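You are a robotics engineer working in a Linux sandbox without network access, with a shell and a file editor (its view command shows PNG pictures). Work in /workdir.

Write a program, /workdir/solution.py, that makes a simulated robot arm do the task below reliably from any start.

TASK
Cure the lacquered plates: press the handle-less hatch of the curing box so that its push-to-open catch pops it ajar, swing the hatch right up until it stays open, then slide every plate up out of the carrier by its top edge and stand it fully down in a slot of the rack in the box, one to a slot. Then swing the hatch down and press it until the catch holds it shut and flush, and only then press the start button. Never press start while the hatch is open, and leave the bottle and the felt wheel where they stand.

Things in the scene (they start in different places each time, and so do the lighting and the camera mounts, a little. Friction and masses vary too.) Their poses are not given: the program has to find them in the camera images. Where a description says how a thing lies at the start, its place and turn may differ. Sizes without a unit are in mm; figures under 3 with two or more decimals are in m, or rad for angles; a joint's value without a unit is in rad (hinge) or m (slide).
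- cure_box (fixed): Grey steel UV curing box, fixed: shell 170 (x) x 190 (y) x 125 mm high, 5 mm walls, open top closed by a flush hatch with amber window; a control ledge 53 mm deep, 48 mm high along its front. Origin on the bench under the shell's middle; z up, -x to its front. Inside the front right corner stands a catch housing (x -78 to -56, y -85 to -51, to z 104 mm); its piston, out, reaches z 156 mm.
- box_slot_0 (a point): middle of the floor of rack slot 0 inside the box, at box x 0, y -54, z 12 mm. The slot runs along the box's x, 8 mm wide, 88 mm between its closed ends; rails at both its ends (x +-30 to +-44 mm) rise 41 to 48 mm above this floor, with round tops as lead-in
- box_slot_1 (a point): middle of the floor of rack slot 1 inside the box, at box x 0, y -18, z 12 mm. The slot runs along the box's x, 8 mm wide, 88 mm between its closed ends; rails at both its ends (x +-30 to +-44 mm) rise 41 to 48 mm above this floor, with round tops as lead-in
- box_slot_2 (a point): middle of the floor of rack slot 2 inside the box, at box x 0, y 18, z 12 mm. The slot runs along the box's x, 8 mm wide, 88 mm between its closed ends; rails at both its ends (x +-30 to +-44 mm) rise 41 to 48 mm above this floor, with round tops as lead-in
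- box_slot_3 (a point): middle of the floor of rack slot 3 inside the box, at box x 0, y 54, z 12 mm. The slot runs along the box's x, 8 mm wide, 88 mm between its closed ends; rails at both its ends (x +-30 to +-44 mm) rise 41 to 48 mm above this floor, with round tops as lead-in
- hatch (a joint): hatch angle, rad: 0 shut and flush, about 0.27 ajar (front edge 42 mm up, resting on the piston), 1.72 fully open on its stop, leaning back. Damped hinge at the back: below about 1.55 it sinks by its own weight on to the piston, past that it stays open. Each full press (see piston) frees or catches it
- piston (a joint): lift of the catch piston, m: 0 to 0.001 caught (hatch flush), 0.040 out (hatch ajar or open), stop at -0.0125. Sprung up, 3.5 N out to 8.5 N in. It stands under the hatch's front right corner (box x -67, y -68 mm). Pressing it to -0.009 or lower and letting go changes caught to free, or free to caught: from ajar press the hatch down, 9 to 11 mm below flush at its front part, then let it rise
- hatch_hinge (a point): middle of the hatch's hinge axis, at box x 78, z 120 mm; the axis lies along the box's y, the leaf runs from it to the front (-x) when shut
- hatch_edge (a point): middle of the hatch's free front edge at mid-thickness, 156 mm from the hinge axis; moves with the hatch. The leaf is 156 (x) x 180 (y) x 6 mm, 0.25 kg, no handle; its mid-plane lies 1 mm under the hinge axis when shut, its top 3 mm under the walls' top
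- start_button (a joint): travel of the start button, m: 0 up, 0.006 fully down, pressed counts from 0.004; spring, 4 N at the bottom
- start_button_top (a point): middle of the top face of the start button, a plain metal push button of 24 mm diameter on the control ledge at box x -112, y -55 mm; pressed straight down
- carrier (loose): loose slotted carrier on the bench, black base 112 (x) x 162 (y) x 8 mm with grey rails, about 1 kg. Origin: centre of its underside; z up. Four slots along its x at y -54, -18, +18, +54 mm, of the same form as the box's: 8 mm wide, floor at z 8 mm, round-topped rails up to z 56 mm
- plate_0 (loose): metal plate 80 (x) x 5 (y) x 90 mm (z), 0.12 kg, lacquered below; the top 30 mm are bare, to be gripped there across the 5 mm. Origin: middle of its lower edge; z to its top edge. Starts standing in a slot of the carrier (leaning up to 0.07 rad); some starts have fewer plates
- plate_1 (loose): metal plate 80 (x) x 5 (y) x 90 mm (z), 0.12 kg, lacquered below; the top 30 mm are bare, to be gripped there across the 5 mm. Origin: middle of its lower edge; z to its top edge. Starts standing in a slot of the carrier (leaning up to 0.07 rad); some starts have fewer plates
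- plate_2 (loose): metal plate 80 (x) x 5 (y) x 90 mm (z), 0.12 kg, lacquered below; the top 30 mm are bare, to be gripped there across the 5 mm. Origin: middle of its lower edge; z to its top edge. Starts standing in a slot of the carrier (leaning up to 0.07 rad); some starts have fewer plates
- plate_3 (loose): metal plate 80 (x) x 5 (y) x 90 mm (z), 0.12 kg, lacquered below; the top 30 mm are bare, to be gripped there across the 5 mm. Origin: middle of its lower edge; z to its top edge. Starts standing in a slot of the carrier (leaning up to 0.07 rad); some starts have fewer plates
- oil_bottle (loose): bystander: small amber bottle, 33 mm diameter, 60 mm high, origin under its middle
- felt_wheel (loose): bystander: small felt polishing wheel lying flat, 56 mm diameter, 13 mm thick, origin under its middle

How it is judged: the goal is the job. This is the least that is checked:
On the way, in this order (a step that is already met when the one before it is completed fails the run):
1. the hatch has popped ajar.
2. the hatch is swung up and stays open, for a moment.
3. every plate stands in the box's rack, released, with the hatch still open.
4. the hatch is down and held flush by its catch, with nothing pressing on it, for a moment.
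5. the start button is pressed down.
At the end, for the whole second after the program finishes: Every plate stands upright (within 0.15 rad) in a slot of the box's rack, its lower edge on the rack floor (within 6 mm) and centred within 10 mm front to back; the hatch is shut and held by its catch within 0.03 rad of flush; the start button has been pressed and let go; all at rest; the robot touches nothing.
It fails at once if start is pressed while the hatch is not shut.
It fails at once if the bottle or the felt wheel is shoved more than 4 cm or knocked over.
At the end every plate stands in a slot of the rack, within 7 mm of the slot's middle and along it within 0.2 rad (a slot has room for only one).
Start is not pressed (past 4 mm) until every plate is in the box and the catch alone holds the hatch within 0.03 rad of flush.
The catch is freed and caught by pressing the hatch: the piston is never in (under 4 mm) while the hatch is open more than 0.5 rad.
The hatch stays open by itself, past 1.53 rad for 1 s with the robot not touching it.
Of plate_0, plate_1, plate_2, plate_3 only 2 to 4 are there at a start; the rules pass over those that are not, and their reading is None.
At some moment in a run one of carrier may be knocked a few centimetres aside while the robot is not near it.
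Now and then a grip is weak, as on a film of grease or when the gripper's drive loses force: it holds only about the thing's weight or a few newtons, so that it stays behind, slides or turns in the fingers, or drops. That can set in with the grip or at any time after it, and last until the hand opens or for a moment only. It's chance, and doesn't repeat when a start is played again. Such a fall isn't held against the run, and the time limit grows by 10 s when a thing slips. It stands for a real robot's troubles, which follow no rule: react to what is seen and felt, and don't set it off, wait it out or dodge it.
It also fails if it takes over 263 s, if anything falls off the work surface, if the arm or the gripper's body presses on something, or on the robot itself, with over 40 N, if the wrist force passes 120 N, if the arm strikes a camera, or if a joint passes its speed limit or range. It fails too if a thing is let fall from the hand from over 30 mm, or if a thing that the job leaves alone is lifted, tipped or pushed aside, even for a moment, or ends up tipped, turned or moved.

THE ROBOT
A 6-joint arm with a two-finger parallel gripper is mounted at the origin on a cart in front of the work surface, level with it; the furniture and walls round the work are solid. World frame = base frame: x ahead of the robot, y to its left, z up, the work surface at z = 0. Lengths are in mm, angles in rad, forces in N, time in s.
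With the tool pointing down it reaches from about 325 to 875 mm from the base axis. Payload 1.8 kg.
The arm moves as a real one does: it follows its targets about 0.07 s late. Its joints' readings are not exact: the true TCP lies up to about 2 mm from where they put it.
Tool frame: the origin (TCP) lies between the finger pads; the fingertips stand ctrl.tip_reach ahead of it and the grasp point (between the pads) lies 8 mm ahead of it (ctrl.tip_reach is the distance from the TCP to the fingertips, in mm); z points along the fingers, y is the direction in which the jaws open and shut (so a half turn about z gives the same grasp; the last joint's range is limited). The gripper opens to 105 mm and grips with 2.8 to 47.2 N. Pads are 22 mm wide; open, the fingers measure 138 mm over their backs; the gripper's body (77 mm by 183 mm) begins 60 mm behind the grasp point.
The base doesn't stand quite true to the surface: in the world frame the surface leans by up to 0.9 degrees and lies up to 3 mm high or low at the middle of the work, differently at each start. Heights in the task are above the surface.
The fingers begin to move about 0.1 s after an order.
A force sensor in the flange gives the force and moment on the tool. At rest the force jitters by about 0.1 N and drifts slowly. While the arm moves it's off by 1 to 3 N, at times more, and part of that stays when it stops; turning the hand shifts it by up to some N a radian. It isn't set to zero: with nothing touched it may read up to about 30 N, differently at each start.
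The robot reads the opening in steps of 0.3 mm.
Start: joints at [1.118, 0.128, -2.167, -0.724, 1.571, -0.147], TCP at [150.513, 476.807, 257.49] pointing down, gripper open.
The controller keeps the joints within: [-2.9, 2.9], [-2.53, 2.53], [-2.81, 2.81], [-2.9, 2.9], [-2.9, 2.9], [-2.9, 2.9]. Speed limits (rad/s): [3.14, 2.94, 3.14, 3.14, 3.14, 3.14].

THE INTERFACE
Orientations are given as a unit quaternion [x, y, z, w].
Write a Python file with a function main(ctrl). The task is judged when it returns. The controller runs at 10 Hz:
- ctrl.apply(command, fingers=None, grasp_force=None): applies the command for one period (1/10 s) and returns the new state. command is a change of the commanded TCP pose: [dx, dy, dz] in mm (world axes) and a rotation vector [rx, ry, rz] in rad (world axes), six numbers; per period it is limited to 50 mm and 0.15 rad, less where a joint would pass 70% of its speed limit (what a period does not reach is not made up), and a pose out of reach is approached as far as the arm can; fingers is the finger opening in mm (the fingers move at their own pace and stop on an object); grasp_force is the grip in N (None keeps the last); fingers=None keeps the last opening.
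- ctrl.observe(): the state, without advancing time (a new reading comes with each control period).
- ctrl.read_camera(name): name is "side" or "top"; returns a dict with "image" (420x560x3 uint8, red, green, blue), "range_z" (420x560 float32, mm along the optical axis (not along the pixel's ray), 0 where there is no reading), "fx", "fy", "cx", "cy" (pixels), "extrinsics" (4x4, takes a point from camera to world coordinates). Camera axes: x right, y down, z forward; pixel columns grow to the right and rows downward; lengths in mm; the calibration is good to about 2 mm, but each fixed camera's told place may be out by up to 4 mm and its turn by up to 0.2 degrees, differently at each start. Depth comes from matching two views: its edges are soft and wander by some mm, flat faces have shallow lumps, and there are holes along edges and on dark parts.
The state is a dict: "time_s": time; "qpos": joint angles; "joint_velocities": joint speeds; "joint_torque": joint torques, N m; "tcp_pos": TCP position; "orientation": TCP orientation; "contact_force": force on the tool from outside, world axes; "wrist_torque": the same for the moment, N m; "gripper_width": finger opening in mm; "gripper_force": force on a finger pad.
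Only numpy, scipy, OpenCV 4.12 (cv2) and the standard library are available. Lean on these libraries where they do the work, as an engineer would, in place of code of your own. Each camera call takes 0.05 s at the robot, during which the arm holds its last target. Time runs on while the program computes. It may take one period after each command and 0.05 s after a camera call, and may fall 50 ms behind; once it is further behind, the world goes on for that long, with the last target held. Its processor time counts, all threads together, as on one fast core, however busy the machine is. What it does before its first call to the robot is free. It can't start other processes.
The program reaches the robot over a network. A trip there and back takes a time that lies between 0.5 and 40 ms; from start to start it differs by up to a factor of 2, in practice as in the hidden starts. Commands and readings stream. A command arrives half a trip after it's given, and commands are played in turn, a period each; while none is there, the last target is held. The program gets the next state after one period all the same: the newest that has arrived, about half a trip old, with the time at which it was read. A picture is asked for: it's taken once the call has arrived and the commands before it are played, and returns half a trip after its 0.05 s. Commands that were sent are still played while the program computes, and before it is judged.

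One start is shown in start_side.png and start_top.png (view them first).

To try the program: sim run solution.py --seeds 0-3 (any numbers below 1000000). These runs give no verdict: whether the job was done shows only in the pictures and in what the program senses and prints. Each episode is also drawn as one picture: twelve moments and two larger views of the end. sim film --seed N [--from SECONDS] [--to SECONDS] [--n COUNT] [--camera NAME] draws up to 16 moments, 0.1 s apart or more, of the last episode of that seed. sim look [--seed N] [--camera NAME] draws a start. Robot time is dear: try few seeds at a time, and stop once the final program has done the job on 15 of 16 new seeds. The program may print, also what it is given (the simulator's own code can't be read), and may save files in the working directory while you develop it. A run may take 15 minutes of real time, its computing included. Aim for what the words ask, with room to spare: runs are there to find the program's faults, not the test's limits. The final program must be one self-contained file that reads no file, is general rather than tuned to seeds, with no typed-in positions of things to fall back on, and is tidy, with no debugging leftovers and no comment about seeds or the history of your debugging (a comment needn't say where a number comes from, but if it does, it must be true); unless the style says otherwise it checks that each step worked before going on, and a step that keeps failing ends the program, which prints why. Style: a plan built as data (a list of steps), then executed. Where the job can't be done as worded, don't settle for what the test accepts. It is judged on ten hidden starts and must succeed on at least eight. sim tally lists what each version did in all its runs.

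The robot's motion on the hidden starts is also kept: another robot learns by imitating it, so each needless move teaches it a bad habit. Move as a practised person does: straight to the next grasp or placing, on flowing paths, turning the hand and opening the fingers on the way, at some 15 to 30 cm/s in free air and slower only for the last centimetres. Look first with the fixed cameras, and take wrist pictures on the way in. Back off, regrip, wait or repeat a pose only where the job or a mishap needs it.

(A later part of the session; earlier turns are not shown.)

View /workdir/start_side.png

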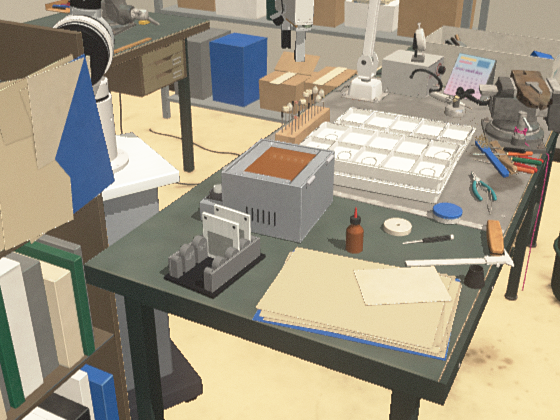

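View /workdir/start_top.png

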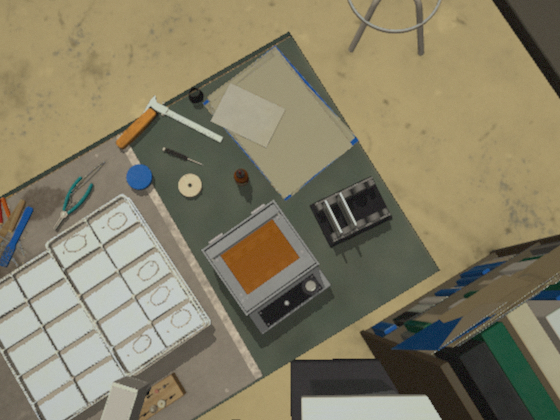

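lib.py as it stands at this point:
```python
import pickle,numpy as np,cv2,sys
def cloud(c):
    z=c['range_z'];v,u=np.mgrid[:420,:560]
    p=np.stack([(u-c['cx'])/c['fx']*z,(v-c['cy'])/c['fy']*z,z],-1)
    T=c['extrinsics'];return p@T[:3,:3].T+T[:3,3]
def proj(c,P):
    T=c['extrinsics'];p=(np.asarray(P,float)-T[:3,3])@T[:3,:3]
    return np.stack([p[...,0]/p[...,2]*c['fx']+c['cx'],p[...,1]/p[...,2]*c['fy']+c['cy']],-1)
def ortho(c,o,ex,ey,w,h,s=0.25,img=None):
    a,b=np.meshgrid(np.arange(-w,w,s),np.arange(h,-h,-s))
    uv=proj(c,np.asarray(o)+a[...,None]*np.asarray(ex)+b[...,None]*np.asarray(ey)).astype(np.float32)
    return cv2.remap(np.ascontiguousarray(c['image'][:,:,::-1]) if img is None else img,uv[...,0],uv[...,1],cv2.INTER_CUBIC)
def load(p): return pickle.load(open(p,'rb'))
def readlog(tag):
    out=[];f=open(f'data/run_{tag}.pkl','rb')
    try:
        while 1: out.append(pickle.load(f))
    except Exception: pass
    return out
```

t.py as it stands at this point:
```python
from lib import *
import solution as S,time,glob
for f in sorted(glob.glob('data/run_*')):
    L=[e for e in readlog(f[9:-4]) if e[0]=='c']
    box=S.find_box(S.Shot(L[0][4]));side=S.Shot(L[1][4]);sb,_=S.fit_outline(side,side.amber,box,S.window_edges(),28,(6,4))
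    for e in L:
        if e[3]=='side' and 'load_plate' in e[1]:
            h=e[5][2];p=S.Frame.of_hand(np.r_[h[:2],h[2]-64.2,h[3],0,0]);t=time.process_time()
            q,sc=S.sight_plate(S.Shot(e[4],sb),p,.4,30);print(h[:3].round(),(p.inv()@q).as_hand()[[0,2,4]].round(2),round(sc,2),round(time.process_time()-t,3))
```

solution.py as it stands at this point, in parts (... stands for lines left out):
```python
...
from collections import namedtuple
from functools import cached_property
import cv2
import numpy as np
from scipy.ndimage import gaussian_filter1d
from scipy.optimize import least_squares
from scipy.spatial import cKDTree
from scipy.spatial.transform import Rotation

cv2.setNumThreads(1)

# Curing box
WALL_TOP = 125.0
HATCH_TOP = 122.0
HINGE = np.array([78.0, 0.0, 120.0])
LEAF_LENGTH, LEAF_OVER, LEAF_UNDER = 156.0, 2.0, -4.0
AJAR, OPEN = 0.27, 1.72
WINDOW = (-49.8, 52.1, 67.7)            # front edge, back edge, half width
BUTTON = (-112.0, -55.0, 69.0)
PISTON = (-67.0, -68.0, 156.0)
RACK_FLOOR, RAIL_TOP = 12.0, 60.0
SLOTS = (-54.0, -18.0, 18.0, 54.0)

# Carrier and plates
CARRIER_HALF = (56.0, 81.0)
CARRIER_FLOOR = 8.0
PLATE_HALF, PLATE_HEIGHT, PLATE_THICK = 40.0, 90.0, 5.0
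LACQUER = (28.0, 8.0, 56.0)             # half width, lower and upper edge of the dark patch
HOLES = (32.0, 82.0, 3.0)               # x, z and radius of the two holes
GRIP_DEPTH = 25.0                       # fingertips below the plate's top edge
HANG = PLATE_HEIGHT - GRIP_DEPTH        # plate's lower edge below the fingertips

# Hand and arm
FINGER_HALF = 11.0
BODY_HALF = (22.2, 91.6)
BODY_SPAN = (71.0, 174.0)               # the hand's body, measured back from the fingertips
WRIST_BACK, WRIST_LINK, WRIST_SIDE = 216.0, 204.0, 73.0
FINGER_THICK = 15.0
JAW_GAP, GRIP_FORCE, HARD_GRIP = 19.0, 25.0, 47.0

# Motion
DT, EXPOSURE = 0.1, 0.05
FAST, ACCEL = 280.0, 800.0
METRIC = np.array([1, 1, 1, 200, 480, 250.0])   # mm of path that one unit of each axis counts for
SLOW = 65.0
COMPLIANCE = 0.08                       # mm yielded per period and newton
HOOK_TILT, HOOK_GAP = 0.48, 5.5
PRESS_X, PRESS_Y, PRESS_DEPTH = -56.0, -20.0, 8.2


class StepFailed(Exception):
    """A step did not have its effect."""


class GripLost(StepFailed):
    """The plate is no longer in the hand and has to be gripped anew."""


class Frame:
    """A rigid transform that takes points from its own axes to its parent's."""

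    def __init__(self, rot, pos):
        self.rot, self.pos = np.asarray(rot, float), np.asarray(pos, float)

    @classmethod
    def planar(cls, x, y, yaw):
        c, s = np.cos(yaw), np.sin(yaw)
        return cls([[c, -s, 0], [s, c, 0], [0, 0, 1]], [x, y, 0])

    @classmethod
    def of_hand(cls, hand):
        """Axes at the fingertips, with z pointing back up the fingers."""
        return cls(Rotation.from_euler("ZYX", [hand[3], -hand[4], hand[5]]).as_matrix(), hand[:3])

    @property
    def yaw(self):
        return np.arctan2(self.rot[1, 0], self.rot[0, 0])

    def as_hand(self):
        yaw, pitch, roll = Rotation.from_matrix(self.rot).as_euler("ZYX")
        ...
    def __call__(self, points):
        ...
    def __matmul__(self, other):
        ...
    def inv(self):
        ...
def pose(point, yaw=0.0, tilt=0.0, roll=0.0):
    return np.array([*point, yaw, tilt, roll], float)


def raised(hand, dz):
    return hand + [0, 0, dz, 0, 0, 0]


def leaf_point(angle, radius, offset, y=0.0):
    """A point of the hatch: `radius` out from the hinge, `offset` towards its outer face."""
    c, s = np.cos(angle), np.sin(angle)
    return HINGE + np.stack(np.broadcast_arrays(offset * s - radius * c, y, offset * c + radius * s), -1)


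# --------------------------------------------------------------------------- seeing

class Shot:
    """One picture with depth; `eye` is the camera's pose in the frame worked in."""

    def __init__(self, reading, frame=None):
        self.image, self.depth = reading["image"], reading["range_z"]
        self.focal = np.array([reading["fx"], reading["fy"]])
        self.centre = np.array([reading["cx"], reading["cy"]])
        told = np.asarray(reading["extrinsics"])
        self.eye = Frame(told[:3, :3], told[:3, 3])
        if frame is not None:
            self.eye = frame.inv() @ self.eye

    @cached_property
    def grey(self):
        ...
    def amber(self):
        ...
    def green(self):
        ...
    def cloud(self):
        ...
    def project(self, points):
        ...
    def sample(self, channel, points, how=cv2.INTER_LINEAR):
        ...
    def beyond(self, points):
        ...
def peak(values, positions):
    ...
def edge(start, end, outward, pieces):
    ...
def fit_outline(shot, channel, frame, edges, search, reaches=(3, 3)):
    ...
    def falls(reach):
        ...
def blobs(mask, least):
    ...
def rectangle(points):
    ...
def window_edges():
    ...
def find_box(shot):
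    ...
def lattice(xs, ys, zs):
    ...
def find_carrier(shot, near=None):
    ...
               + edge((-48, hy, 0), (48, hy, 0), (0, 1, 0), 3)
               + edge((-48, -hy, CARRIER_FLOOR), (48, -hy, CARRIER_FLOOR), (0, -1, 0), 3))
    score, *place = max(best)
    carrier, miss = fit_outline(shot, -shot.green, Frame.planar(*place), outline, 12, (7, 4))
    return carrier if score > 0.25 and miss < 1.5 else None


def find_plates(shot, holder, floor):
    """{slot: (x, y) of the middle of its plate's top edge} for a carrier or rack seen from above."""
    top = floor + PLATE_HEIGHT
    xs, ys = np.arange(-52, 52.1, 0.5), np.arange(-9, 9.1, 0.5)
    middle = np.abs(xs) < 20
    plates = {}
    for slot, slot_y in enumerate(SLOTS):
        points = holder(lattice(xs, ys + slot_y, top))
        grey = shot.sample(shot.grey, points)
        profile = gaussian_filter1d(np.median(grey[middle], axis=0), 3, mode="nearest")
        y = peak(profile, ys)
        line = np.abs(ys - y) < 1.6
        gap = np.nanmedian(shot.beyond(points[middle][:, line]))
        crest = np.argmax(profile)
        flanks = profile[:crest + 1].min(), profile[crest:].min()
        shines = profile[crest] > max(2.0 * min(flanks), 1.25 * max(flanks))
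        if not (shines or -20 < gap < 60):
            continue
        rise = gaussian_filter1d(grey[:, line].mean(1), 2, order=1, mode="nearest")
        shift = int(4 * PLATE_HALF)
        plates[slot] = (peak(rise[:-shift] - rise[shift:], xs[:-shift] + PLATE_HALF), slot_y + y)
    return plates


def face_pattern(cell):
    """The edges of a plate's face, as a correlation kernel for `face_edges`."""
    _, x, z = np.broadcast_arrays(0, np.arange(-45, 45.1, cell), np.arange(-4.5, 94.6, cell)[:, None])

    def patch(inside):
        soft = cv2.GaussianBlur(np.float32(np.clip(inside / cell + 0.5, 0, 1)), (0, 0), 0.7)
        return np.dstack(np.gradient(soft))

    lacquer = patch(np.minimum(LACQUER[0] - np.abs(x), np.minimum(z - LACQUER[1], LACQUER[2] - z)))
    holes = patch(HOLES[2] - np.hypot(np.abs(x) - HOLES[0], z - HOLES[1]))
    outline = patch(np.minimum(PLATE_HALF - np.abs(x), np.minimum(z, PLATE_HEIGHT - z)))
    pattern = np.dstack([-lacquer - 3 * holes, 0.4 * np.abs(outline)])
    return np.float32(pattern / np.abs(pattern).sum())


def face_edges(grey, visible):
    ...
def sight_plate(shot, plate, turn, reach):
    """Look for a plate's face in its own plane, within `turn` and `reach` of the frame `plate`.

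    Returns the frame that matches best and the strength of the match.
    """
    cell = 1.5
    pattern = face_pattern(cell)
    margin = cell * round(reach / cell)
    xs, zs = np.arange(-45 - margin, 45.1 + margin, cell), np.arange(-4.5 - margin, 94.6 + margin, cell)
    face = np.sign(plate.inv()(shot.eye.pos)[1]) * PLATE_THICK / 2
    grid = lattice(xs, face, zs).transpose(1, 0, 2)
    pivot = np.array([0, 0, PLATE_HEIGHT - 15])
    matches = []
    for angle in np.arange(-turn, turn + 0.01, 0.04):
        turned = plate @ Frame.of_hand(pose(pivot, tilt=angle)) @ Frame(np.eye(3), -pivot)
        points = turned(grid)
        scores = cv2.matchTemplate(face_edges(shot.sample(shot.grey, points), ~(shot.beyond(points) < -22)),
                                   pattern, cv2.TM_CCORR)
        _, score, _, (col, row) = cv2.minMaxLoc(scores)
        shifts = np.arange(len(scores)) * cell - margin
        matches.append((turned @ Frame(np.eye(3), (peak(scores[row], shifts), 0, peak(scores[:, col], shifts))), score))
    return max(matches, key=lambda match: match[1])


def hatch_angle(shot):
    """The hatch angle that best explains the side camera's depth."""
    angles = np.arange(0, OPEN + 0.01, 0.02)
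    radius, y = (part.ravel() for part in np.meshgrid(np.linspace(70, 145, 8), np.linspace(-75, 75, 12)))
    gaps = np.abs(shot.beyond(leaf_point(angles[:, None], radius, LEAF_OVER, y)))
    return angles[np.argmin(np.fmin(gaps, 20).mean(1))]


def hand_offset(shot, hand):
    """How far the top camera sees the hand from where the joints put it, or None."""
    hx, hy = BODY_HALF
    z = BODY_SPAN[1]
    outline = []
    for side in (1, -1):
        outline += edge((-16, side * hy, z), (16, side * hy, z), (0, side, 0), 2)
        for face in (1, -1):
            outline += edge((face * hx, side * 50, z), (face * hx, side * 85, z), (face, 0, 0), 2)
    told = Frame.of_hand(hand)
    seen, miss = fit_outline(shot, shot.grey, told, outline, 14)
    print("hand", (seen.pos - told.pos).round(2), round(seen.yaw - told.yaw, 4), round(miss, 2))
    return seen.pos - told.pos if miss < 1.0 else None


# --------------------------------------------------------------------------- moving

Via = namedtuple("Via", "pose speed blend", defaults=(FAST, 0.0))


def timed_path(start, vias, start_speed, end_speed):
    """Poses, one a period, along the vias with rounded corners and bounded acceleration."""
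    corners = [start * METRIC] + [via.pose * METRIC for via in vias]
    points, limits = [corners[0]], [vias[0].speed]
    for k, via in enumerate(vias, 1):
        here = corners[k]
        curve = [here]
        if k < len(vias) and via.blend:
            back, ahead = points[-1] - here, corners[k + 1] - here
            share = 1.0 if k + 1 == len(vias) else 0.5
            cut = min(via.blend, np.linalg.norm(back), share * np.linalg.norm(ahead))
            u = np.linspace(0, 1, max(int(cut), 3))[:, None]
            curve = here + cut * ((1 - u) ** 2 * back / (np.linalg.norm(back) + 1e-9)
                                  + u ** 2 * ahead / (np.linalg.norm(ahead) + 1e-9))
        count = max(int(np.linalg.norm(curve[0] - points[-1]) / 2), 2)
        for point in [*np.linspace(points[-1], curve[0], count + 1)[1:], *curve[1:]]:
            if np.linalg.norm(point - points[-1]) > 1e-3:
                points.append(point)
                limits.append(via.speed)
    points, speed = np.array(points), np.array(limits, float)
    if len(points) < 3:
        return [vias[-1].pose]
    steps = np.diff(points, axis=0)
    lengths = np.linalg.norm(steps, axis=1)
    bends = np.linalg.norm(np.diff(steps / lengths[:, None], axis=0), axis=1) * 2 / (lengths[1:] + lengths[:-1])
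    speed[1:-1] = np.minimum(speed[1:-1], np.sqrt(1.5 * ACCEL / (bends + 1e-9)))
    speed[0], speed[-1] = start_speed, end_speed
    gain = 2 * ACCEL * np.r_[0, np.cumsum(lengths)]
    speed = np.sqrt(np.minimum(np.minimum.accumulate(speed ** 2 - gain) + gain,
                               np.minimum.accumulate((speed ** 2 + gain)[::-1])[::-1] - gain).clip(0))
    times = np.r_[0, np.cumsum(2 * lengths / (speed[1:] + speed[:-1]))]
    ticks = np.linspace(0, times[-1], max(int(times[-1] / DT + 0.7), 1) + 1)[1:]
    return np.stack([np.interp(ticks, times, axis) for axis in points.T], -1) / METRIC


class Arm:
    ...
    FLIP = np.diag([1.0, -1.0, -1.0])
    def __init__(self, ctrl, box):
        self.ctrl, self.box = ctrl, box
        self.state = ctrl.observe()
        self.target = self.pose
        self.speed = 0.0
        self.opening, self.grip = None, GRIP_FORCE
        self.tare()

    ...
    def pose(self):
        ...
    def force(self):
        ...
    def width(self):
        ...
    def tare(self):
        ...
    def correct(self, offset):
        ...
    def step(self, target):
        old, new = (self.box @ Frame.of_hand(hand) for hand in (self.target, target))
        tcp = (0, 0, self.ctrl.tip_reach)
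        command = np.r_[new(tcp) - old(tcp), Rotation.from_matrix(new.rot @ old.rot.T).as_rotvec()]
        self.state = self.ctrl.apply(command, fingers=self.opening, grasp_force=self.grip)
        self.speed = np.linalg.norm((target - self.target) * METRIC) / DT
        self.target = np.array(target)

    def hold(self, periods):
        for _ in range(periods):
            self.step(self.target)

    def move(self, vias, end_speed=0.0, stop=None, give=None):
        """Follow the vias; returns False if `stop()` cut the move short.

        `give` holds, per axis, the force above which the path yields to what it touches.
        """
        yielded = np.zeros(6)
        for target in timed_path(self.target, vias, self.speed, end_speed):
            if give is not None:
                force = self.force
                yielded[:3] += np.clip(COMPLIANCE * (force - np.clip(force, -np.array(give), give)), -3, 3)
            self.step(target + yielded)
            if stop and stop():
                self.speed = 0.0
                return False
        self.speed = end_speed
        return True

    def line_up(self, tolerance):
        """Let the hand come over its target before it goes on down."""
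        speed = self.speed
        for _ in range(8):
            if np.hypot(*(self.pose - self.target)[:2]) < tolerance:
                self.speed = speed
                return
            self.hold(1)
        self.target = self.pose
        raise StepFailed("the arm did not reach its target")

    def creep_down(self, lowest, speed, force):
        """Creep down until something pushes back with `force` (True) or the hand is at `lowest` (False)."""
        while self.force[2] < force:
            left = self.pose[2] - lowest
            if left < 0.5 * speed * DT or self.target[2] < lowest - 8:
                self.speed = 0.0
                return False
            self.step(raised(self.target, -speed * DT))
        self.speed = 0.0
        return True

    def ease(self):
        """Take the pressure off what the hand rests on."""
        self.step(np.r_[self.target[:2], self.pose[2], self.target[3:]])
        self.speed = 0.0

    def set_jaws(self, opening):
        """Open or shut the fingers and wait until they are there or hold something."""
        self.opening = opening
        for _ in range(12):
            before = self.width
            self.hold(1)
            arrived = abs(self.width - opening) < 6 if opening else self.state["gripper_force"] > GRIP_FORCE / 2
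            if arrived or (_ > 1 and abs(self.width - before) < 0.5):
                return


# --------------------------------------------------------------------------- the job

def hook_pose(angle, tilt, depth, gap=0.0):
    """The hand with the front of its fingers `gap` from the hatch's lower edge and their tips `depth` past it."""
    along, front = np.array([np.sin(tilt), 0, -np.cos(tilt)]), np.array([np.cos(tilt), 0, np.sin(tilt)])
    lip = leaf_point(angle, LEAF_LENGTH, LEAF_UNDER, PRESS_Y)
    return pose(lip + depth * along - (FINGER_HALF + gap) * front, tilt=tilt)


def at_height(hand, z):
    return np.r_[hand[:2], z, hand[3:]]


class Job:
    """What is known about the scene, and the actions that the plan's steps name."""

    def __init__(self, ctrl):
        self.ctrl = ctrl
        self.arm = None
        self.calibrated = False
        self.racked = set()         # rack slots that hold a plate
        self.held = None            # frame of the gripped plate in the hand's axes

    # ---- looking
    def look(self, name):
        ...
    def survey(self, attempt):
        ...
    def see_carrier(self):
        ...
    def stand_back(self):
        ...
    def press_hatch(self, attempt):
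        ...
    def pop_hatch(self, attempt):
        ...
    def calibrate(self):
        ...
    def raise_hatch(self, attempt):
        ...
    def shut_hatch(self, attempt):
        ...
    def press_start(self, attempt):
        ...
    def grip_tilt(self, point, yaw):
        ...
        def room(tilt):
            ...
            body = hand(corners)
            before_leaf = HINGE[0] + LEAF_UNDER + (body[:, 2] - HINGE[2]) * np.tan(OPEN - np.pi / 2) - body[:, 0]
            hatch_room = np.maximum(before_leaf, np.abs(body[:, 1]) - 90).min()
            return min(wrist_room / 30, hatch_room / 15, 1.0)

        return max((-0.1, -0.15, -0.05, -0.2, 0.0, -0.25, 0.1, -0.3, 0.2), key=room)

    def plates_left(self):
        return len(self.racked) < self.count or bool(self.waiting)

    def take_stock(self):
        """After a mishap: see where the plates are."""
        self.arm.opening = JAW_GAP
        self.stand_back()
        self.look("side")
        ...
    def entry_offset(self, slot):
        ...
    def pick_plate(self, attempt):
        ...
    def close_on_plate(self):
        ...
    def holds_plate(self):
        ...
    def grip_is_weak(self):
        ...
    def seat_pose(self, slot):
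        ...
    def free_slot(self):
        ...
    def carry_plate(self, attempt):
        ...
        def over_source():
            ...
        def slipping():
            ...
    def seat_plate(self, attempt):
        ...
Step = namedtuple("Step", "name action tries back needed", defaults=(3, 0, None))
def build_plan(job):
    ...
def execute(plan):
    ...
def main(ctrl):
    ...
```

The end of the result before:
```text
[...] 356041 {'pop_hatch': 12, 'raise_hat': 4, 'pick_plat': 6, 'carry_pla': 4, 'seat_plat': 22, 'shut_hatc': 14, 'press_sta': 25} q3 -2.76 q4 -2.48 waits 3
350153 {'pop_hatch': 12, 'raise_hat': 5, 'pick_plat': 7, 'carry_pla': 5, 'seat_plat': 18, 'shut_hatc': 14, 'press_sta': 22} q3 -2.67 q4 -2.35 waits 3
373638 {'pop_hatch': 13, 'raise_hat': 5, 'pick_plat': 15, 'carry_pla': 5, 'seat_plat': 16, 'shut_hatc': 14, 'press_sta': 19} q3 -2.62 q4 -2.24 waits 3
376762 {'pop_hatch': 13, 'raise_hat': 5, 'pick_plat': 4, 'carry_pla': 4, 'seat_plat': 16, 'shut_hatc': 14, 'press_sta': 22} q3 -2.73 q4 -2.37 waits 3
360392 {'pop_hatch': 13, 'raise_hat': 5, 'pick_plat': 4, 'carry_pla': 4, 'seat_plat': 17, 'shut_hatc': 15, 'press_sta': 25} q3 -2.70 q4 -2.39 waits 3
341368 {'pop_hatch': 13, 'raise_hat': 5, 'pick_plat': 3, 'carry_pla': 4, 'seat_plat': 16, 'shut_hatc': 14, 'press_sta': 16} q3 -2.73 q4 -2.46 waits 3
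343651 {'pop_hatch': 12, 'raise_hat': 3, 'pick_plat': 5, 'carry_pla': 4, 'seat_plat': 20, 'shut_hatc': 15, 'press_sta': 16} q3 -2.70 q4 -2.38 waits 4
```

```bash
cd /workdir; cp solution.py v1.py; python3 - <<'E'
s=open('solution.py').read()
def rep(a,b,new):
    global s
    i=s.index(a);j=s.index(b,i) if b else len(s);s=s[:i]+new+s[j:]
def sub(a,b):
    global s
    assert a in s,a
    s=s.replace(a,b)
rep("# Curing box","class Frame",'''# Curing box
WALL_TOP, HATCH_TOP = 125.0, 122.0
HINGE = np.array([78.0, 0.0, 120.0])
LEAF_LENGTH, LEAF_HALF = 156.0, 90.0
LEAF_OVER, LEAF_UNDER = 2.0, -4.0       # the leaf's faces, measured from the hinge axis
AJAR, STAYS_OPEN, OPEN = 0.27, 1.55, 1.72
WINDOW = (-49.8, 52.1, 67.7)            # front edge, back edge, half width
BUTTON = (-112.0, -55.0, 69.0)
PISTON = (-67.0, -68.0, 156.0)
RACK_FLOOR = 12.0

# Carrier, slots and plates
CARRIER_HALF, CARRIER_FLOOR = (56.0, 81.0), 8.0
SLOTS, RAIL_HEIGHT = (-54.0, -18.0, 18.0, 54.0), 48.0
PLATE_HALF, PLATE_HEIGHT, PLATE_THICK = 40.0, 90.0, 5.0
LACQUER = (28.0, 8.0, 56.0)             # half width, lower and upper edge of the dark patch
HOLES = (32.0, 82.0, 3.0)               # x, z and radius of the two holes

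# Hand and arm
FINGER_HALF, FINGER_THICK = 11.0, 15.0
BODY_HALF = (22.2, 91.6)
BODY_SPAN = (71.0, 174.0)               # the hand's body, measured back from the fingertips
WRIST_BACK, WRIST_LINK, WRIST_SIDE = 216.0, 204.0, 73.0
JAW_GAP, GRIP_FORCE, HARD_GRIP = 19.0, 25.0, 47.0

# Motion
DT, EXPOSURE = 0.1, 0.05
FAST, SLOW = 280.0, 65.0
ACCEL, HURRY = 800.0, 2000.0
METRIC = np.array([1, 1, 1, 200, 480, 250.0])   # mm of path that one unit of each axis counts for
COMPLIANCE = 0.08                       # mm yielded per period and newton
PRESS = (-56.0, -20.0, HATCH_TOP)       # where the fingertips press the shut hatch
PRESS_DEPTH = 8.2                       # the arm's lag carries the fingertips about 1.5 mm further
HOOK_TILT, HOOK_GAP = 0.48, 5.5
GRIP_DEPTH = 25.0                       # fingertips below the plate's top edge
HANG = PLATE_HEIGHT - GRIP_DEPTH        # plate's lower edge below the fingertips
CARRY = WALL_TOP + PLATE_HEIGHT + 1     # fingertip height at which even a slipping plate clears the wall


class StepFailed(Exception):
    """A step did not have its effect."""


class SetBack(StepFailed):
    """What an earlier step should have brought about is missing or has come undone."""


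class Hopeless(StepFailed):
    """Trying again would not help."""


''')
sub('''    @classmethod
    def of_hand''','''    @classmethod
    def at(cls, x, y, z):
        return cls(np.eye(3), [x, y, z])

    @classmethod
    def of_hand''')
sub("Frame(np.eye(3), -pivot)","Frame.at(*-pivot)")
sub("Frame(np.eye(3), (peak(scores[row], shifts), 0, peak(scores[:, col], shifts)))","Frame.at(peak(scores[row], shifts), 0, peak(scores[:, col], shifts))")
sub("LEAF_UNDER, PRESS_Y)\n    return","LEAF_UNDER, PRESS[1])\n    return")
rep("def find_plates","def face_pattern",'''TopEdge = namedtuple("TopEdge", "x y shines stands")


def top_edge(shot, holder, slot):
    """Seen from above: where a plate's top edge is in a slot, and what speaks for there being one.

    `holder` is the frame of the carrier's or the rack's floor.  Depth at times misses so
    thin an edge and a shadow can dull it, so the two signs are given apart.
    """
    xs, ys = np.arange(-52, 52.1, 0.5), np.arange(-9, 9.1, 0.5) + SLOTS[slot]
    middle = np.abs(xs) < 20
    points = holder(lattice(xs, ys, PLATE_HEIGHT))
    grey = shot.sample(shot.grey, points)
    profile = gaussian_filter1d(np.median(grey[middle], axis=0), 3, mode="nearest")
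    y = peak(profile, ys)
    line = np.abs(ys - y) < 1.6
    crest = np.argmax(profile)
    flanks = profile[:crest + 1].min(), profile[crest:].min()
    gaps = shot.beyond(points[middle][:, line])
    rise = gaussian_filter1d(grey[:, line].mean(1), 2, order=1, mode="nearest")
    length = int(4 * PLATE_HALF)
    return TopEdge(peak(rise[:-length] - rise[length:], xs[:-length] + PLATE_HALF), y,
                   bool(profile[crest] > max(2.0 * min(flanks), 1.25 * max(flanks))), bool(np.mean(gaps < 60) > 0.4))


''')
sub('''    print("hand", (seen.pos - told.pos).round(2), round(seen.yaw - told.yaw, 4), round(miss, 2))\n''','')
sub("told.pos if miss < 1.0","told.pos if miss < 1.3")
sub("def hand_offset(shot, hand):","def hand_offset(shot):")
sub("told = Frame.of_hand(hand)","told = Frame.of_hand(shot.hand)")
sub('''        if frame is not None:
            self.eye = frame.inv() @ self.eye
''','''        if frame is not None:
            self.eye = frame.inv() @ self.eye
        self.hand = None
''')
sub('''"""One picture with depth; `eye` is the camera's pose in the frame worked in."""''','''"""One picture with depth; `eye` and `hand` are the camera's and the hand's pose when it was taken."""''')
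sub("def timed_path(start, vias, start_speed, end_speed):","def timed_path(start, vias, start_speed, end_speed, accel):")
sub("1.5 * ACCEL /","1.5 * accel /");sub("2 * ACCEL * np.r_","2 * accel * np.r_")
rep("    def move(self","    def line_up",'''    def move(self, vias, end_speed=0.0, stop=None, give=None, accel=ACCEL):
        """Follow the vias; returns False if `stop()` cut the move short.

        `give` holds, per axis, the force above which the path yields to what it touches.
        """
        yielded = np.zeros(6)
        for target in timed_path(self.target, vias, self.speed, end_speed, accel):
            if give is not None:
                force = self.force
                yielded[:3] += np.clip(COMPLIANCE * (force - np.clip(force, -np.array(give), give)), -3, 3)
            self.step(target + yielded)
            if stop and stop():
                return False
        self.speed = end_speed
        return True

''')
sub('''        self.speed = np.linalg.norm((target - self.target) * METRIC) / DT
''','''        self.velocity = (target - self.target) * METRIC / DT
        self.speed = np.linalg.norm(self.velocity)
''')
sub("        self.speed = 0.0\n        self.opening, self.grip","        self.velocity, self.speed = np.zeros(6), 0.0\n        self.opening, self.grip")
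rep("    def creep_down","    def ease",'''    def creep_down(self, lowest, speed, force):
        """Creep down until something pushes back with `force` (True) or the hand is at `lowest` (False)."""
        while self.force[2] < force and self.pose[2] > lowest + 0.5 * speed * DT and self.target[2] > lowest - 8:
            self.step(raised(self.target, -speed * DT))
        self.speed = 0.0
        return self.force[2] >= force

    def swerve(self, towards):
        """Keep only as much of the present speed as already leads towards a pose."""
        way = (towards - self.target) * METRIC
        self.speed = max(self.velocity @ way / (np.linalg.norm(way) + 1e-9), 0.0)

''')
sub("for _ in range(12):","for period in range(12):");sub("(_ > 1 and","(period > 1 and")
sub('''def leaf_point(''','''def at_height(hand, z):
    return np.r_[hand[:2], z, hand[3:]]


def apart(hand, other):
    """Distance between two poses as seen from above."""
    return np.hypot(*(hand - other)[:2])


def leaf_point(''')
sub("np.hypot(*(self.pose - self.target)[:2]) < tolerance","apart(self.pose, self.target) < tolerance")
i=s.index("def at_height",s.index("def hook_pose"));s=s[:i]+'''def slot_frame(holder, slot):
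    """Frame of a plate that stands upright in the middle of a slot."""
    return holder @ Frame.at(0, SLOTS[slot], 0)


RACK = Frame.at(0, 0, RACK_FLOOR)


class Job:
    """What is known about the scene, and the actions that the plan's steps name.

    An action is told how often it has failed before, and raises StepFailed if it does again.
    """

    def __init__(self, ctrl):
        self.ctrl = ctrl
        self.arm = None
        self.box_for = {}           # per camera: the box's frame as that camera sees it
        self.side_bias = None       # where the side camera sees the carrier's plates, from where they are
        self.furniture = None       # tall things round the work
        self.carrier = None         # frame of the carrier's floor
        self.carrier_known = False  # nothing has happened to the carrier since it was last seen
        self.count = 0              # plates in all
        self.waiting = {}           # carrier slot: top edge of its plate
        self.racked = set()         # rack slots that hold a plate
        self.held = None            # frame of the gripped plate in the hand's axes
        self.slot = None            # rack slot that the gripped plate is bound for
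        self.touched = self.hand_found = False

    # ---- looking

    def look(self, name):
        arm = self.arm
        start, before = arm.state["time_s"], arm.pose
        shot = Shot(self.ctrl.read_camera(name), self.box_for[name])
        arm.state = self.ctrl.observe()
        share = 1 - EXPOSURE / max(arm.state["time_s"] - start, EXPOSURE)
        shot.hand = before + share * (arm.pose - before)
        return shot

    def survey(self, attempt):
        top, side = self.ctrl.read_camera("top"), self.ctrl.read_camera("side")
        box = find_box(Shot(top))
        view = Shot(side)
        self.box_for = {"top": box, "side": fit_outline(view, view.amber, box, window_edges(), 28, (6, 4))[0]}
        top, side = Shot(top, box), Shot(side, self.box_for["side"])
        if not self.see_carrier(top):
            raise StepFailed("the carrier is not to be seen")
        self.count_waiting(top, side)
        if not self.waiting:
            raise StepFailed("there are no plates in the carrier")
        self.count = len(self.waiting)
        plates = [self.plate_top(slot) for slot in self.waiting]
        self.side_bias = np.median([sight_plate(side, plate, 0, 9)[0].pos - plate.pos for plate in plates], axis=0)
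        cloud = top.cloud()[::2, ::2]
        self.furniture = cKDTree(cloud[cloud[..., 2] > 200])
        self.arm = Arm(self.ctrl, box)

    def plate_top(self, slot):
        """Frame of an upright plate whose top edge is where that of a waiting plate was seen."""
        return self.carrier @ Frame.at(self.waiting[slot].x, self.waiting[slot].y, 0)

    def see_carrier(self, top):
        """Bring the places of the carrier and its plates up to date; False if it is hidden."""
        carrier = find_carrier(top, self.carrier)
        self.carrier_known = carrier is not None
        if self.carrier_known:
            self.carrier = carrier @ Frame.at(0, 0, CARRIER_FLOOR)
            edges = {slot: top_edge(top, self.carrier, slot) for slot in range(len(SLOTS))}
            self.waiting = {slot: edge for slot, edge in edges.items()
                            if slot in self.waiting or edge.shines and edge.stands}
        return self.carrier_known

    def count_waiting(self, top, side):
        """Decide afresh which slots of the carrier hold a plate, by two signs out of three."""
        self.waiting = {slot: top_edge(top, self.carrier, slot) for slot in range(len(SLOTS))}
        self.waiting = {slot: edge for slot, edge in self.waiting.items()
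                        if edge.shines + edge.stands + (sight_plate(side, self.plate_top(slot), 0, 6)[1] > 0.27) >= 2}

    def stand_back(self, y):
        """Take the hand up and over to `y`, out of the top camera's way."""
        arm = self.arm
        here, aside = arm.target, pose((-5, y, 185))
        if apart(here, aside) > 5:
            arm.opening = JAW_GAP
            arm.move([Via(at_height(here, max(here[2], 185)), 200, 30), Via(aside)])

    # ---- hatch and button

    def work_catch(self, attempt):
        """From contact with the hatch, press it far enough to work the catch."""
        self.arm.creep_down(HATCH_TOP - PRESS_DEPTH - attempt, 18, 18)
        self.arm.hold(1)

    def press_hatch(self, attempt):
        """Press the shut hatch; the first touch also gives the box's true height."""
        arm = self.arm
        arm.opening = 0.0
        arm.move([Via(raised(pose(PRESS), 70), FAST, 60), Via(raised(pose(PRESS), 10))], end_speed=20)
        arm.tare()
        if not arm.creep_down(HATCH_TOP - 14, 14, 3.5):
            raise StepFailed("the hatch was not met")
        again, self.touched = self.touched, True
        if not again:
            arm.correct(np.array([0, 0, HATCH_TOP - 1.0 - arm.pose[2]]))
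        self.work_catch(int(again))

    def find_hand(self, attempt):
        """Tie the arm to the top camera by a picture of the resting hand."""
        if attempt:
            self.arm.move([Via(at_height(self.arm.target, 185), 150, 15), Via(pose((PRESS[0], -45 * attempt, 185)))])
            self.arm.hold(3)
        offset = hand_offset(self.look("top"))
        if offset is None:
            raise StepFailed("the hand is not to be seen")
        self.arm.correct(offset)
        self.hand_found = True

    def release_hatch(self, attempt):
        """Let the hatch rise, and bring the fingers round in front of its edge meanwhile."""
        arm = self.arm
        ready = hook_pose(AJAR, HOOK_TILT, -8, HOOK_GAP)
        arm.move([Via(raised(arm.target, 14), 70), Via(pose((PRESS[0] - 6, PRESS[1], 180), tilt=0.15), FAST, 20),
                  Via(raised(ready, 10), FAST, 12), Via(ready)], end_speed=30)
        if hatch_angle(self.look("side")) < AJAR / 2:
            raise SetBack("the hatch did not pop ajar")

    def raise_hatch(self, attempt):
        """Hook the fingertips under the edge and follow its arc.

        The pads cling to the edge, so while they push mostly towards the hinge they must
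        only ever slide outwards along it, or they would wedge.
        """
        arm = self.arm
        if attempt:
            ready = hook_pose(AJAR, HOOK_TILT, -8, HOOK_GAP)
            arm.move([Via(pose((-20, PRESS[1], 290)), FAST, 40),
                      Via(pose((-95, PRESS[1], 215), tilt=0.2), 150, 20), Via(ready)])
        arm.tare()
        vias = [Via(hook_pose(AJAR, HOOK_TILT, 19 + attempt, HOOK_GAP), 80, 4)]
        for angle in np.linspace(AJAR + 0.1, OPEN - 0.05, 14):
            tilt = np.interp(angle, [0.65, 1.55], [HOOK_TILT, 0])
            depth = np.interp(angle, [0.37, 0.65, 1.3], [14, 11.5, 18]) + 2 * attempt
            vias.append(Via(hook_pose(angle, tilt, depth), np.interp(angle, [0.4, 0.8], [100, 240]), 15))
        arm.move(vias, give=(9, np.inf, 9))
        if hatch_angle(self.look("side")) < STAYS_OPEN:
            raise StepFailed("the hatch is not up")
        self.see_carrier(self.look("top"))

    def shut_hatch(self, attempt):
        """Reach behind the hatch, draw it forward, follow it down and press it home."""
        arm = self.arm
        press = pose(PRESS)
        if attempt and hatch_angle(self.look("side")) < 1.0:
            arm.move([Via(at_height(arm.target, 190), FAST, 20), Via(raised(press, 68), FAST, 20),
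                      Via(raised(press, 50))], end_speed=80)
        else:
            behind = pose(leaf_point(OPEN, LEAF_LENGTH, LEAF_OVER, PRESS[1]) + [FINGER_HALF + 11, 0, 0])
            arm.move([Via(at_height(arm.target, max(arm.target[2] + 5, WALL_TOP)), 200)], end_speed=200)
            arm.opening = 0.0
            vias = [Via(raised(arm.target, 25), FAST, 20), Via(pose((45, PRESS[1], behind[2] + 22)), FAST, 35),
                    Via(raised(behind, 22), FAST, 18), Via(raised(behind, -20), FAST, 12)]
            for angle in np.linspace(STAYS_OPEN, AJAR + 0.15, 10):
                vias.append(Via(pose(leaf_point(angle, 140, LEAF_OVER, PRESS[1]) + [FINGER_HALF, 0, 0]), 200, 15))
            arm.move(vias, end_speed=150)
        arm.tare()
        if not arm.move([Via(raised(press, 38), 150, 10), Via(raised(press, -3), 80)], end_speed=20,
                        stop=lambda: arm.force[2] > 22):
            arm.ease()
            raise StepFailed("something is in the hatch's way")
        self.work_catch(attempt)
        over_button = pose(BUTTON) + [-2, 0, 6, 0, 0, 0]
        arm.move([Via(raised(arm.target, 14), 70), Via(raised(press, 28), FAST, 15),
                  Via(pose((BUTTON[0] - 6, BUTTON[1], HATCH_TOP + 28)), FAST, 25), Via(over_button)])
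        if hatch_angle(self.look("side")) > AJAR / 2:
            raise StepFailed("the catch does not hold the hatch")

    def press_start(self, attempt):
        arm = self.arm
        if attempt:
            arm.move([Via(at_height(arm.target, BUTTON[2] + 6))])
        arm.tare()
        arm.move([Via(at_height(arm.target, BUTTON[2] - 3), 35)], end_speed=10, stop=lambda: arm.force[2] > 7)
        bottomed = arm.creep_down(BUTTON[2] - 12, 8, 7) and arm.pose[2] < BUTTON[2] - 4
        arm.move([Via(raised(arm.target, 80))])
        if not bottomed:
            raise StepFailed("the start button did not go down")

    # ---- plates

    def plates_left(self):
        return len(self.racked) < self.count or bool(self.waiting)

    def free_in_rack(self):
        return [slot for slot in range(len(SLOTS)) if slot not in self.racked]

    def holds_plate(self):
        return abs(self.arm.width - PLATE_THICK) < 2

    def grip_is_weak(self):
        return self.arm.state["gripper_force"] < 0.6 * GRIP_FORCE

    def take_stock(self, attempt):
        """After a mishap, see where the carrier and the plates are."""
        self.stand_back(SLOTS[2])
        top = self.look("top")
        if not self.see_carrier(top):
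            self.stand_back(215)
            top = self.look("top")
            if not self.see_carrier(top):
                raise StepFailed("the carrier is not to be seen")
        self.count_waiting(top, self.look("side"))
        if len(self.waiting) + len(self.racked) < self.count:
            self.find_dropped()

    def find_dropped(self):
        """Feel for a dropped plate in the rack's free slots; one that stands fully down there is done."""
        arm = self.arm
        self.stand_back(215)
        top = self.look("top")
        self.look("side")
        raise Hopeless("a dropped plate does not stand in any slot")

    def grip_tilt(self, point, yaw):
        """The tilt, in the plate's plane, that keeps the wrist off the furniture and the hand off the hatch."""
        to_world = self.arm.box
        corners = [(BODY_HALF[0], y, z) for y in np.linspace(-BODY_HALF[1], BODY_HALF[1], 9) for z in BODY_SPAN]

        def room(tilt):
            hand = Frame.of_hand(pose(point, yaw, tilt))
            wrist = to_world(hand((0, 0, WRIST_BACK)))
            swing = np.arctan2(wrist[1], wrist[0]) - np.arcsin(WRIST_SIDE / np.hypot(*wrist[:2]))
            housing = wrist + Frame.planar(0, 0, swing)((-WRIST_LINK * np.cos(tilt), -110, -WRIST_LINK * np.sin(tilt)))
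            wrist_room = self.furniture.query(to_world.inv()(housing))[0] - 45
            body = hand(corners)
            leaf = HINGE[0] + LEAF_UNDER + (body[:, 2] - HINGE[2]) * np.tan(OPEN - np.pi / 2)
            hatch_room = np.maximum(leaf - body[:, 0], np.abs(body[:, 1]) - LEAF_HALF).min()
            return min(wrist_room / 30, hatch_room / 15, 1.0)

        return max((-0.1, -0.15, -0.05, -0.2, 0.0, -0.25, 0.1, -0.3, 0.2), key=room)

    def entry_offset(self, slot):
        """Where across its slot the open jaws best pass over a plate that may lean, next to others that may."""
        top = self.waiting[slot].y
        offset = top - SLOTS[slot]
        for side in (1, -1):
            if slot + side in self.waiting:
                spare = abs(self.waiting[slot + side].y - top) - PLATE_THICK - FINGER_THICK
                offset -= side * max((JAW_GAP - PLATE_THICK - spare) / 2, 0)
        return offset

    def grip_plate(self, attempt):
        """Grip the waiting plate that is nearest to the box."""
        arm = self.arm
        self.carrier_known = False
        source = max(self.waiting, key=lambda slot: slot_frame(self.carrier, slot).pos[1])
        plate = slot_frame(self.carrier, source) @ Frame.at(self.waiting[source].x, 0, 0)
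        over_piston = (np.abs(plate.inv()(PISTON)[:2]) < np.add(BODY_HALF, 15)).all()
        point = plate((0, 0, HANG + 5 * over_piston))
        grip = pose(point, plate.yaw, self.grip_tilt(point, plate.yaw))
        entry = np.r_[plate((0, self.entry_offset(source), PLATE_HEIGHT)), grip[3:]]

        here = arm.target
        vias = [Via(raised(entry, 70), FAST, 45), Via(raised(entry, 22))]
        if apart(here, entry) < 12:
            vias = [Via(at_height(here, entry[2] + 22), 150, 5), Via(raised(entry, 20), SLOW)]
        elif here[2] < WALL_TOP:
            vias = [Via(raised(here, GRIP_DEPTH + 5), 150), Via(at_height(here, PISTON[2] + 12), FAST, 30)] + vias
        elif here[0] > 40 and here[1] > -LEAF_HALF:
            vias = [Via(here + [-45, -25, -5, 0, 0, 0], FAST, 40)] + vias
        arm.opening, arm.grip = JAW_GAP, GRIP_FORCE
        arm.move(vias, end_speed=SLOW)

        expected = self.plate_top(source)
        moved = sight_plate(self.look("side"), expected, 0, 30)[0].pos - self.side_bias - expected.pos
        if np.linalg.norm(moved) > 5.5 and attempt < 3:
            raise SetBack("the plate is not where it was")
        arm.move([Via(raised(entry, 5), SLOW)], end_speed=SLOW)
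        arm.line_up(2.0)
        arm.tare()
        if not arm.move([Via(raised(entry, -6), SLOW + 10, 5), Via(grip, SLOW + 10)], stop=lambda: arm.force[2] > 6):
            arm.ease()
            raise SetBack("the fingers met something")
        del self.waiting[source]
        self.close_on_plate(plate)

    def close_on_plate(self, plate):
        arm = self.arm
        arm.grip = GRIP_FORCE
        arm.set_jaws(0.0)
        if not self.holds_plate():
            raise SetBack("the fingers closed on nothing")
        hand = Frame.of_hand(arm.pose)
        self.held = hand.inv() @ Frame(plate.rot, np.r_[hand.pos[:2], plate.pos[2]])

    def seat_pose(self, plate):
        """The hand's pose that puts the held plate at the frame `plate`."""
        return (plate @ self.held.inv()).as_hand()

    def route(self, seat):
        """Vias that bring the held plate to just above the rails, over `seat`, clear of the piston and the hatch."""
        here = self.arm.target
        end = Via(raised(seat, RAIL_HEIGHT + 28))
        vias = []
        if here[2] < WALL_TOP:
            vias += [Via(raised(here, 12), SLOW), Via(raised(here, 45), 150)]
        if here[2] < CARRY - 5:
            vias.append(Via(at_height(here, CARRY), FAST, 40))
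        wall = -100
        if here[1] < wall - 15 < wall < seat[1]:
            crossing = here + (seat - here) * (wall - here[1]) / (seat[1] - here[1])
            vias.append(Via(np.r_[seat[0], wall, CARRY, seat[3], crossing[4:]], FAST, 35))
        return vias + [Via(at_height(seat, CARRY), FAST, 35), end]

    def carry_plate(self, attempt):
        """Carry the plate over its slot in the rack.  While the grip is weak, make for the nearest free slot."""
        arm = self.arm
        free = self.free_in_rack()
        self.slot = free[min(len(self.waiting), len(free) - 1)]
        while not arm.move(self.route(self.seat_pose(slot_frame(RACK, self.slot))), SLOW, self.grip_is_weak):
            if not self.holds_plate():
                raise SetBack("the plate slipped out of the fingers")
            print("The grip has gone weak.")
            arm.grip = HARD_GRIP
            ahead = arm.target + 0.1 * arm.velocity / METRIC
            places = [(RACK, slot) for slot in free]
            places += [(self.carrier, slot) for slot in range(len(SLOTS)) if slot not in self.waiting]
            holder, slot = min(places, key=lambda place: apart(self.seat_pose(slot_frame(*place)), ahead))
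            if holder is RACK:
                self.slot = slot
                seat = self.seat_pose(slot_frame(RACK, slot))
                arm.swerve(at_height(seat, arm.target[2]))
                arm.move([Via(at_height(seat, arm.target[2]), FAST, 12), Via(raised(seat, RAIL_HEIGHT + 28))],
                         SLOW, accel=HURRY)
                return
            self.back_into_carrier(slot)

    def back_into_carrier(self, slot):
        """Lower a slipping plate into a slot of the carrier, unless the grip recovers, and grip it again there."""
        arm = self.arm
        plate = slot_frame(self.carrier, slot)
        seat = self.seat_pose(plate)
        if apart(arm.target, seat) < 6 and arm.target[2] < seat[2] + RAIL_HEIGHT + GRIP_DEPTH:
            seat = at_height(arm.target, seat[2])
        level = at_height(seat, arm.target[2])
        arm.swerve(level)
        arm.tare()
        arm.move([Via(level, FAST, 12), Via(at_height(seat, min(level[2], seat[2] + 40)), 200), Via(seat, 45)],
                 stop=lambda: not (self.holds_plate() and self.grip_is_weak()) or arm.force[2] > 8, accel=HURRY)
        arm.speed = 0.0
        if not self.holds_plate():
            if apart(arm.target, seat) < 3:
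                self.waiting[slot] = TopEdge(self.carrier.inv()(seat[:3])[0], SLOTS[slot], True, True)
                self.carrier_known = True
            raise SetBack("the plate slipped out of the fingers")
        if self.grip_is_weak():
            arm.set_jaws(JAW_GAP)
            arm.move([Via(seat, SLOW)])
            self.close_on_plate(plate)

    def check_held(self, always):
        """See how the plate hangs in the fingers, and take it on if it has slid or turned."""
        shot = self.look("side")
        hand = Frame.of_hand(shot.hand)
        seen, match = sight_plate(shot, hand @ self.held, 0.4, 30)
        dx, _, dz, _, turn, _ = ((hand @ self.held).inv() @ seen).as_hand()
        if match > 0.25 and (always or abs(dx) > 4 or abs(turn) > 0.06):
            self.held = hand.inv() @ seen
        elif match > 0.25 and dz < -1.5:
            self.held = self.held @ Frame.at(0, 0, dz)

    def seat_plate(self, attempt):
        """Lower the plate until it is felt to stand on the rack's floor, and let go."""
        arm = self.arm
        plate = slot_frame(RACK, self.slot)
        if attempt:
            arm.move([Via(at_height(arm.target, self.seat_pose(plate)[2] + RAIL_HEIGHT + 35), 120)])
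            arm.hold(2)
        if self.holds_plate():
            self.check_held(always=attempt > 0)
            seat = self.seat_pose(plate)
            arm.move([Via(raised(seat, RAIL_HEIGHT + 5), SLOW + 15)], end_speed=SLOW)
            arm.line_up(2.0)
            arm.tare()
            if arm.move([Via(raised(seat, 2.5), SLOW + 15)], end_speed=20, give=(4, 4, np.inf),
                        stop=lambda: arm.force[2] > 10 or not self.holds_plate()):
                arm.creep_down(seat[2] - 6, 14, 3)
        if not self.holds_plate():
            arm.ease()
            raise SetBack("the plate slipped out of the fingers")
        if arm.pose[2] > seat[2] + GRIP_DEPTH - 3:
            arm.ease()
            raise StepFailed("the plate met something")
        arm.opening = JAW_GAP
        arm.ease()
        arm.set_jaws(JAW_GAP)
        self.racked.add(self.slot)
        self.see_carrier(self.look("top"))


# --------------------------------------------------------------------------- the plan

Step = namedtuple("Step", "name action needed redo tries", defaults=(None, None, 3))


def build_plan(job):
    """The steps in order.  One is passed over unless `needed()`; after a SetBack the plan resumes at `redo`."""
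    plan = [Step("find the box and the carrier", job.survey),
            Step("press the hatch", job.press_hatch),
            Step("find the hand in the top picture", job.find_hand, lambda: not job.hand_found),
            Step("let the hatch pop ajar", job.release_hatch, redo="press the hatch"),
            Step("swing the hatch up", job.raise_hatch)]
    for number in range(1, len(SLOTS) + 1):
        find = f"find plate {number}"
        plan += [Step(find, job.take_stock, job.unsure_of_plates),
                 Step(f"grip plate {number}", job.grip_plate, job.next_is(number), find, 6),
                 Step(f"carry plate {number}", job.carry_plate, job.next_is(number), find, 5),
                 Step(f"seat plate {number}", job.seat_plate, job.next_is(number), find, 4)]
    return plan + [Step("shut the hatch", job.shut_hatch), Step("press start", job.press_start)]


def execute(plan):
    names = [step.name for step in plan]
    failures = dict.fromkeys(names, 0)
    index = 0
    while index < len(plan):
        step = plan[index]
        try:
            if step.needed is None or step.needed():
                step.action(failures[step.name])
            index += 1
        except StepFailed as why:
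            failures[step.name] += 1
            if isinstance(why, Hopeless) or failures[step.name] >= step.tries:
                print(f"Stopping: could not {step.name}: {why}.")
                return
            print(f"Could not {step.name} yet: {why}.")
            if isinstance(why, SetBack):
                index = names.index(step.redo)
    print("The plates are in the box, the hatch is shut and start has been pressed.")


def main(ctrl):
    execute(build_plan(Job(ctrl)))
'''
sub('''    def plates_left(self):
        return len(self.racked) < self.count or bool(self.waiting)
''','''    def total(self):
        return max(self.count, len(self.racked) + len(self.waiting))

    def next_is(self, number):
        """A test of whether the plate to be loaded next is the one of this number."""
        return lambda: len(self.racked) + 1 == number <= self.total()

    def unsure_of_plates(self):
        missing = self.total() - len(self.racked)
        return missing > len(self.waiting) or missing > 0 and not self.carrier_known
''')
sub('''        del self.waiting[source]
''','''        self.count = self.total()
        del self.waiting[source]
''')
sub('''        self.count_waiting(top, self.look("side"))
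        if len''','''        self.count_waiting(top, self.look("side"))
        if len''')
open('solution.py','w').write(s)

w=open('wrap.txt').read()
w=w.replace('''        st = s.c.apply(cmd, fingers=fingers, grasp_force=grasp_force)
        n,a=s._who()''','''        n,a=s._who()
        if DROP and s.k is None and 'carry_plate' in n and a.target[1]>s.dy and a.target[2]>DROPZ: s.k=0; print('FAKE WEAK',a.target[:3].round())
        fake=s.k is not None and s.k<99
        if fake and fingers: s.k=99; fake=False
        st = s.c.apply(cmd, fingers=9.0 if fake and s.k>=2 else fingers, grasp_force=grasp_force)
        if fake:
            s.k+=1; st=dict(st,gripper_force=5.0 if s.k<4 else 0.0, gripper_width=5.0 if s.k<4 else .5)
            if s.k==4: print('FAKE DROP',a.pose[:3].round())
        s.st=st
        pass''')
w=w.replace("s.f = None","s.f = None; s.k=None")
w=w.replace("    def observe(s): return s.c.observe()",'''    def observe(s):
        st=s.c.observe()
        return dict(st,gripper_force=s.st['gripper_force'],gripper_width=s.st['gripper_width']) if s.k is not None and s.k<99 else st''')
w=w.replace("print('LOG',tag)","print('LOG',tag); s.dy=DROP and DROP.get(tag,999)")
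w=w.replace("_main = main",'''_main = main
DROP = None
DROPZ = 150
def _spy(cls,name,fmt):
    f=getattr(cls,name)
    def g(self,*a,**k):
        pre=getattr(self,'carrier',None); r=f(self,*a,**k); m=fmt(self,pre)
        if m: print('   ',m)
        return r
    setattr(cls,name,g)
_spy(Job,'survey',lambda j,p:f'box {j.arm.box.pos.round()} plates {list(j.waiting)} bias {j.side_bias.round(1)}')
_spy(Job,'see_carrier',lambda j,p:'HIDDEN' if not j.carrier_known else p is not None and np.linalg.norm(p.pos-j.carrier.pos)>3 and f'KNOCK {(j.carrier.pos-p.pos).round()}')
_spy(Job,'work_catch',lambda j,p:f'catch {j.arm.pose[2]:.1f} {j.arm.force[2]:.0f}N')
_spy(Job,'seat_plate',lambda j,p:f'seat {j.slot} {(j.arm.pose-j.seat_pose(slot_frame(RACK,j.slot)))[:3].round(1)} tilt {j.arm.target[4]:.2f} z {j.arm.pose[2]:.0f}')
_sp=sight_plate
def sight_plate(shot,plate,turn,reach):
    r=_sp(shot,plate,turn,reach)
    if reach>=30: print('    sight',turn,(plate.inv()@r[0]).as_hand()[[0,2,4]].round(2),round(r[1],2))
    return r''')
open('wrap.txt','w').write(w)
E
rm old/*; mv data/run_* old/
cat > t.py <<'E'
from lib import *
import solution as S,time,glob
class C:
    tip_reach=19
    def __init__(s,t,sd,st): s.d=dict(top=t,side=sd);s.st=st
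    def observe(s): return s.st
    def read_camera(s,n): return s.d[n]
for f in sorted(glob.glob('old/run_*')):
    L=readlog('X') if 0 else []
    h=open(f,'rb');a=pickle.load(h);b=pickle.load(h)
    j=S.Job(C(a[4],b[4],a[2]));t=time.process_time();j.survey(0);t=time.process_time()-t
    top,side=j.look('top'),j.look('side');E=[S.top_edge(top,j.carrier,k) for k in range(4)]
    print(f,list(j.waiting),j.side_bias.round(1),round(t,2),[(int(e.shines),int(e.stands),round(S.sight_plate(side,j.carrier@S.Frame.at(e.x,e.y,0),0,6)[1],2)) for e in E])
E
OMP_NUM_THREADS=1 python3 t.py
```

```text
old/run_341368.pkl [1, 2, 3] [-0.9 -0.1  0.7] 0.09 [(0, 0, 0.28), (1, 1, 0.7), (1, 1, 0.36), (1, 0, 0.37)]
old/run_343651.pkl [0, 1, 2, 3] [-2.2 -0.1  0.6] 0.08 [(1, 1, 0.72), (1, 1, 0.37), (1, 1, 0.37), (1, 0, 0.37)]
old/run_350153.pkl [0, 1, 2, 3] [-2.9  0.5 -0.9] 0.08 [(1, 1, 0.67), (1, 0, 0.42), (1, 0, 0.4), (1, 1, 0.4)]
old/run_353126.pkl [0, 1, 2] [ 0.1 -0.   1.6] 0.07 [(1, 0, 0.66), (1, 1, 0.38), (1, 1, 0.39), (0, 0, 0.15)]
old/run_354952.pkl [0, 1, 2, 3] [ 0.4 -0.1  2.4] 0.08 [(1, 1, 0.74), (1, 1, 0.43), (1, 1, 0.43), (1, 1, 0.42)]
old/run_356041.pkl [0, 2, 3] [-0.6  0.   1.5] 0.08 [(1, 1, 0.76), (0, 0, 0.08), (1, 1, 0.53), (1, 1, 0.4)]
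old/run_360392.pkl [1, 2, 3] [-0.1  0.  -0. ] 0.08 [(0, 0, 0.17), (1, 0, 0.65), (1, 1, 0.43), (1, 0, 0.45)]
old/run_366228.pkl [0, 1, 2] [-0.1 -0.   0.3] 0.08 [(1, 0, 0.75), (1, 1, 0.36), (1, 1, 0.38), (0, 0, 0.12)]
old/run_373638.pkl [0, 2, 3] [-0.4 -0.1  1.7] 0.08 [(1, 1, 0.76), (0, 0, 0.14), (1, 1, 0.51), (1, 1, 0.41)]
old/run_376762.pkl [0, 1, 2] [ 0.  -0.  -1.6] 0.09 [(1, 1, 0.63), (1, 1, 0.37), (1, 1, 0.39), (0, 0, 0.12)]
old/run_388248.pkl [1, 2, 3] [-1.4  0.2 -0.3] 0.08 [(0, 0, 0.21), (1, 1, 0.64), (1, 0, 0.42), (1, 1, 0.43)]
```

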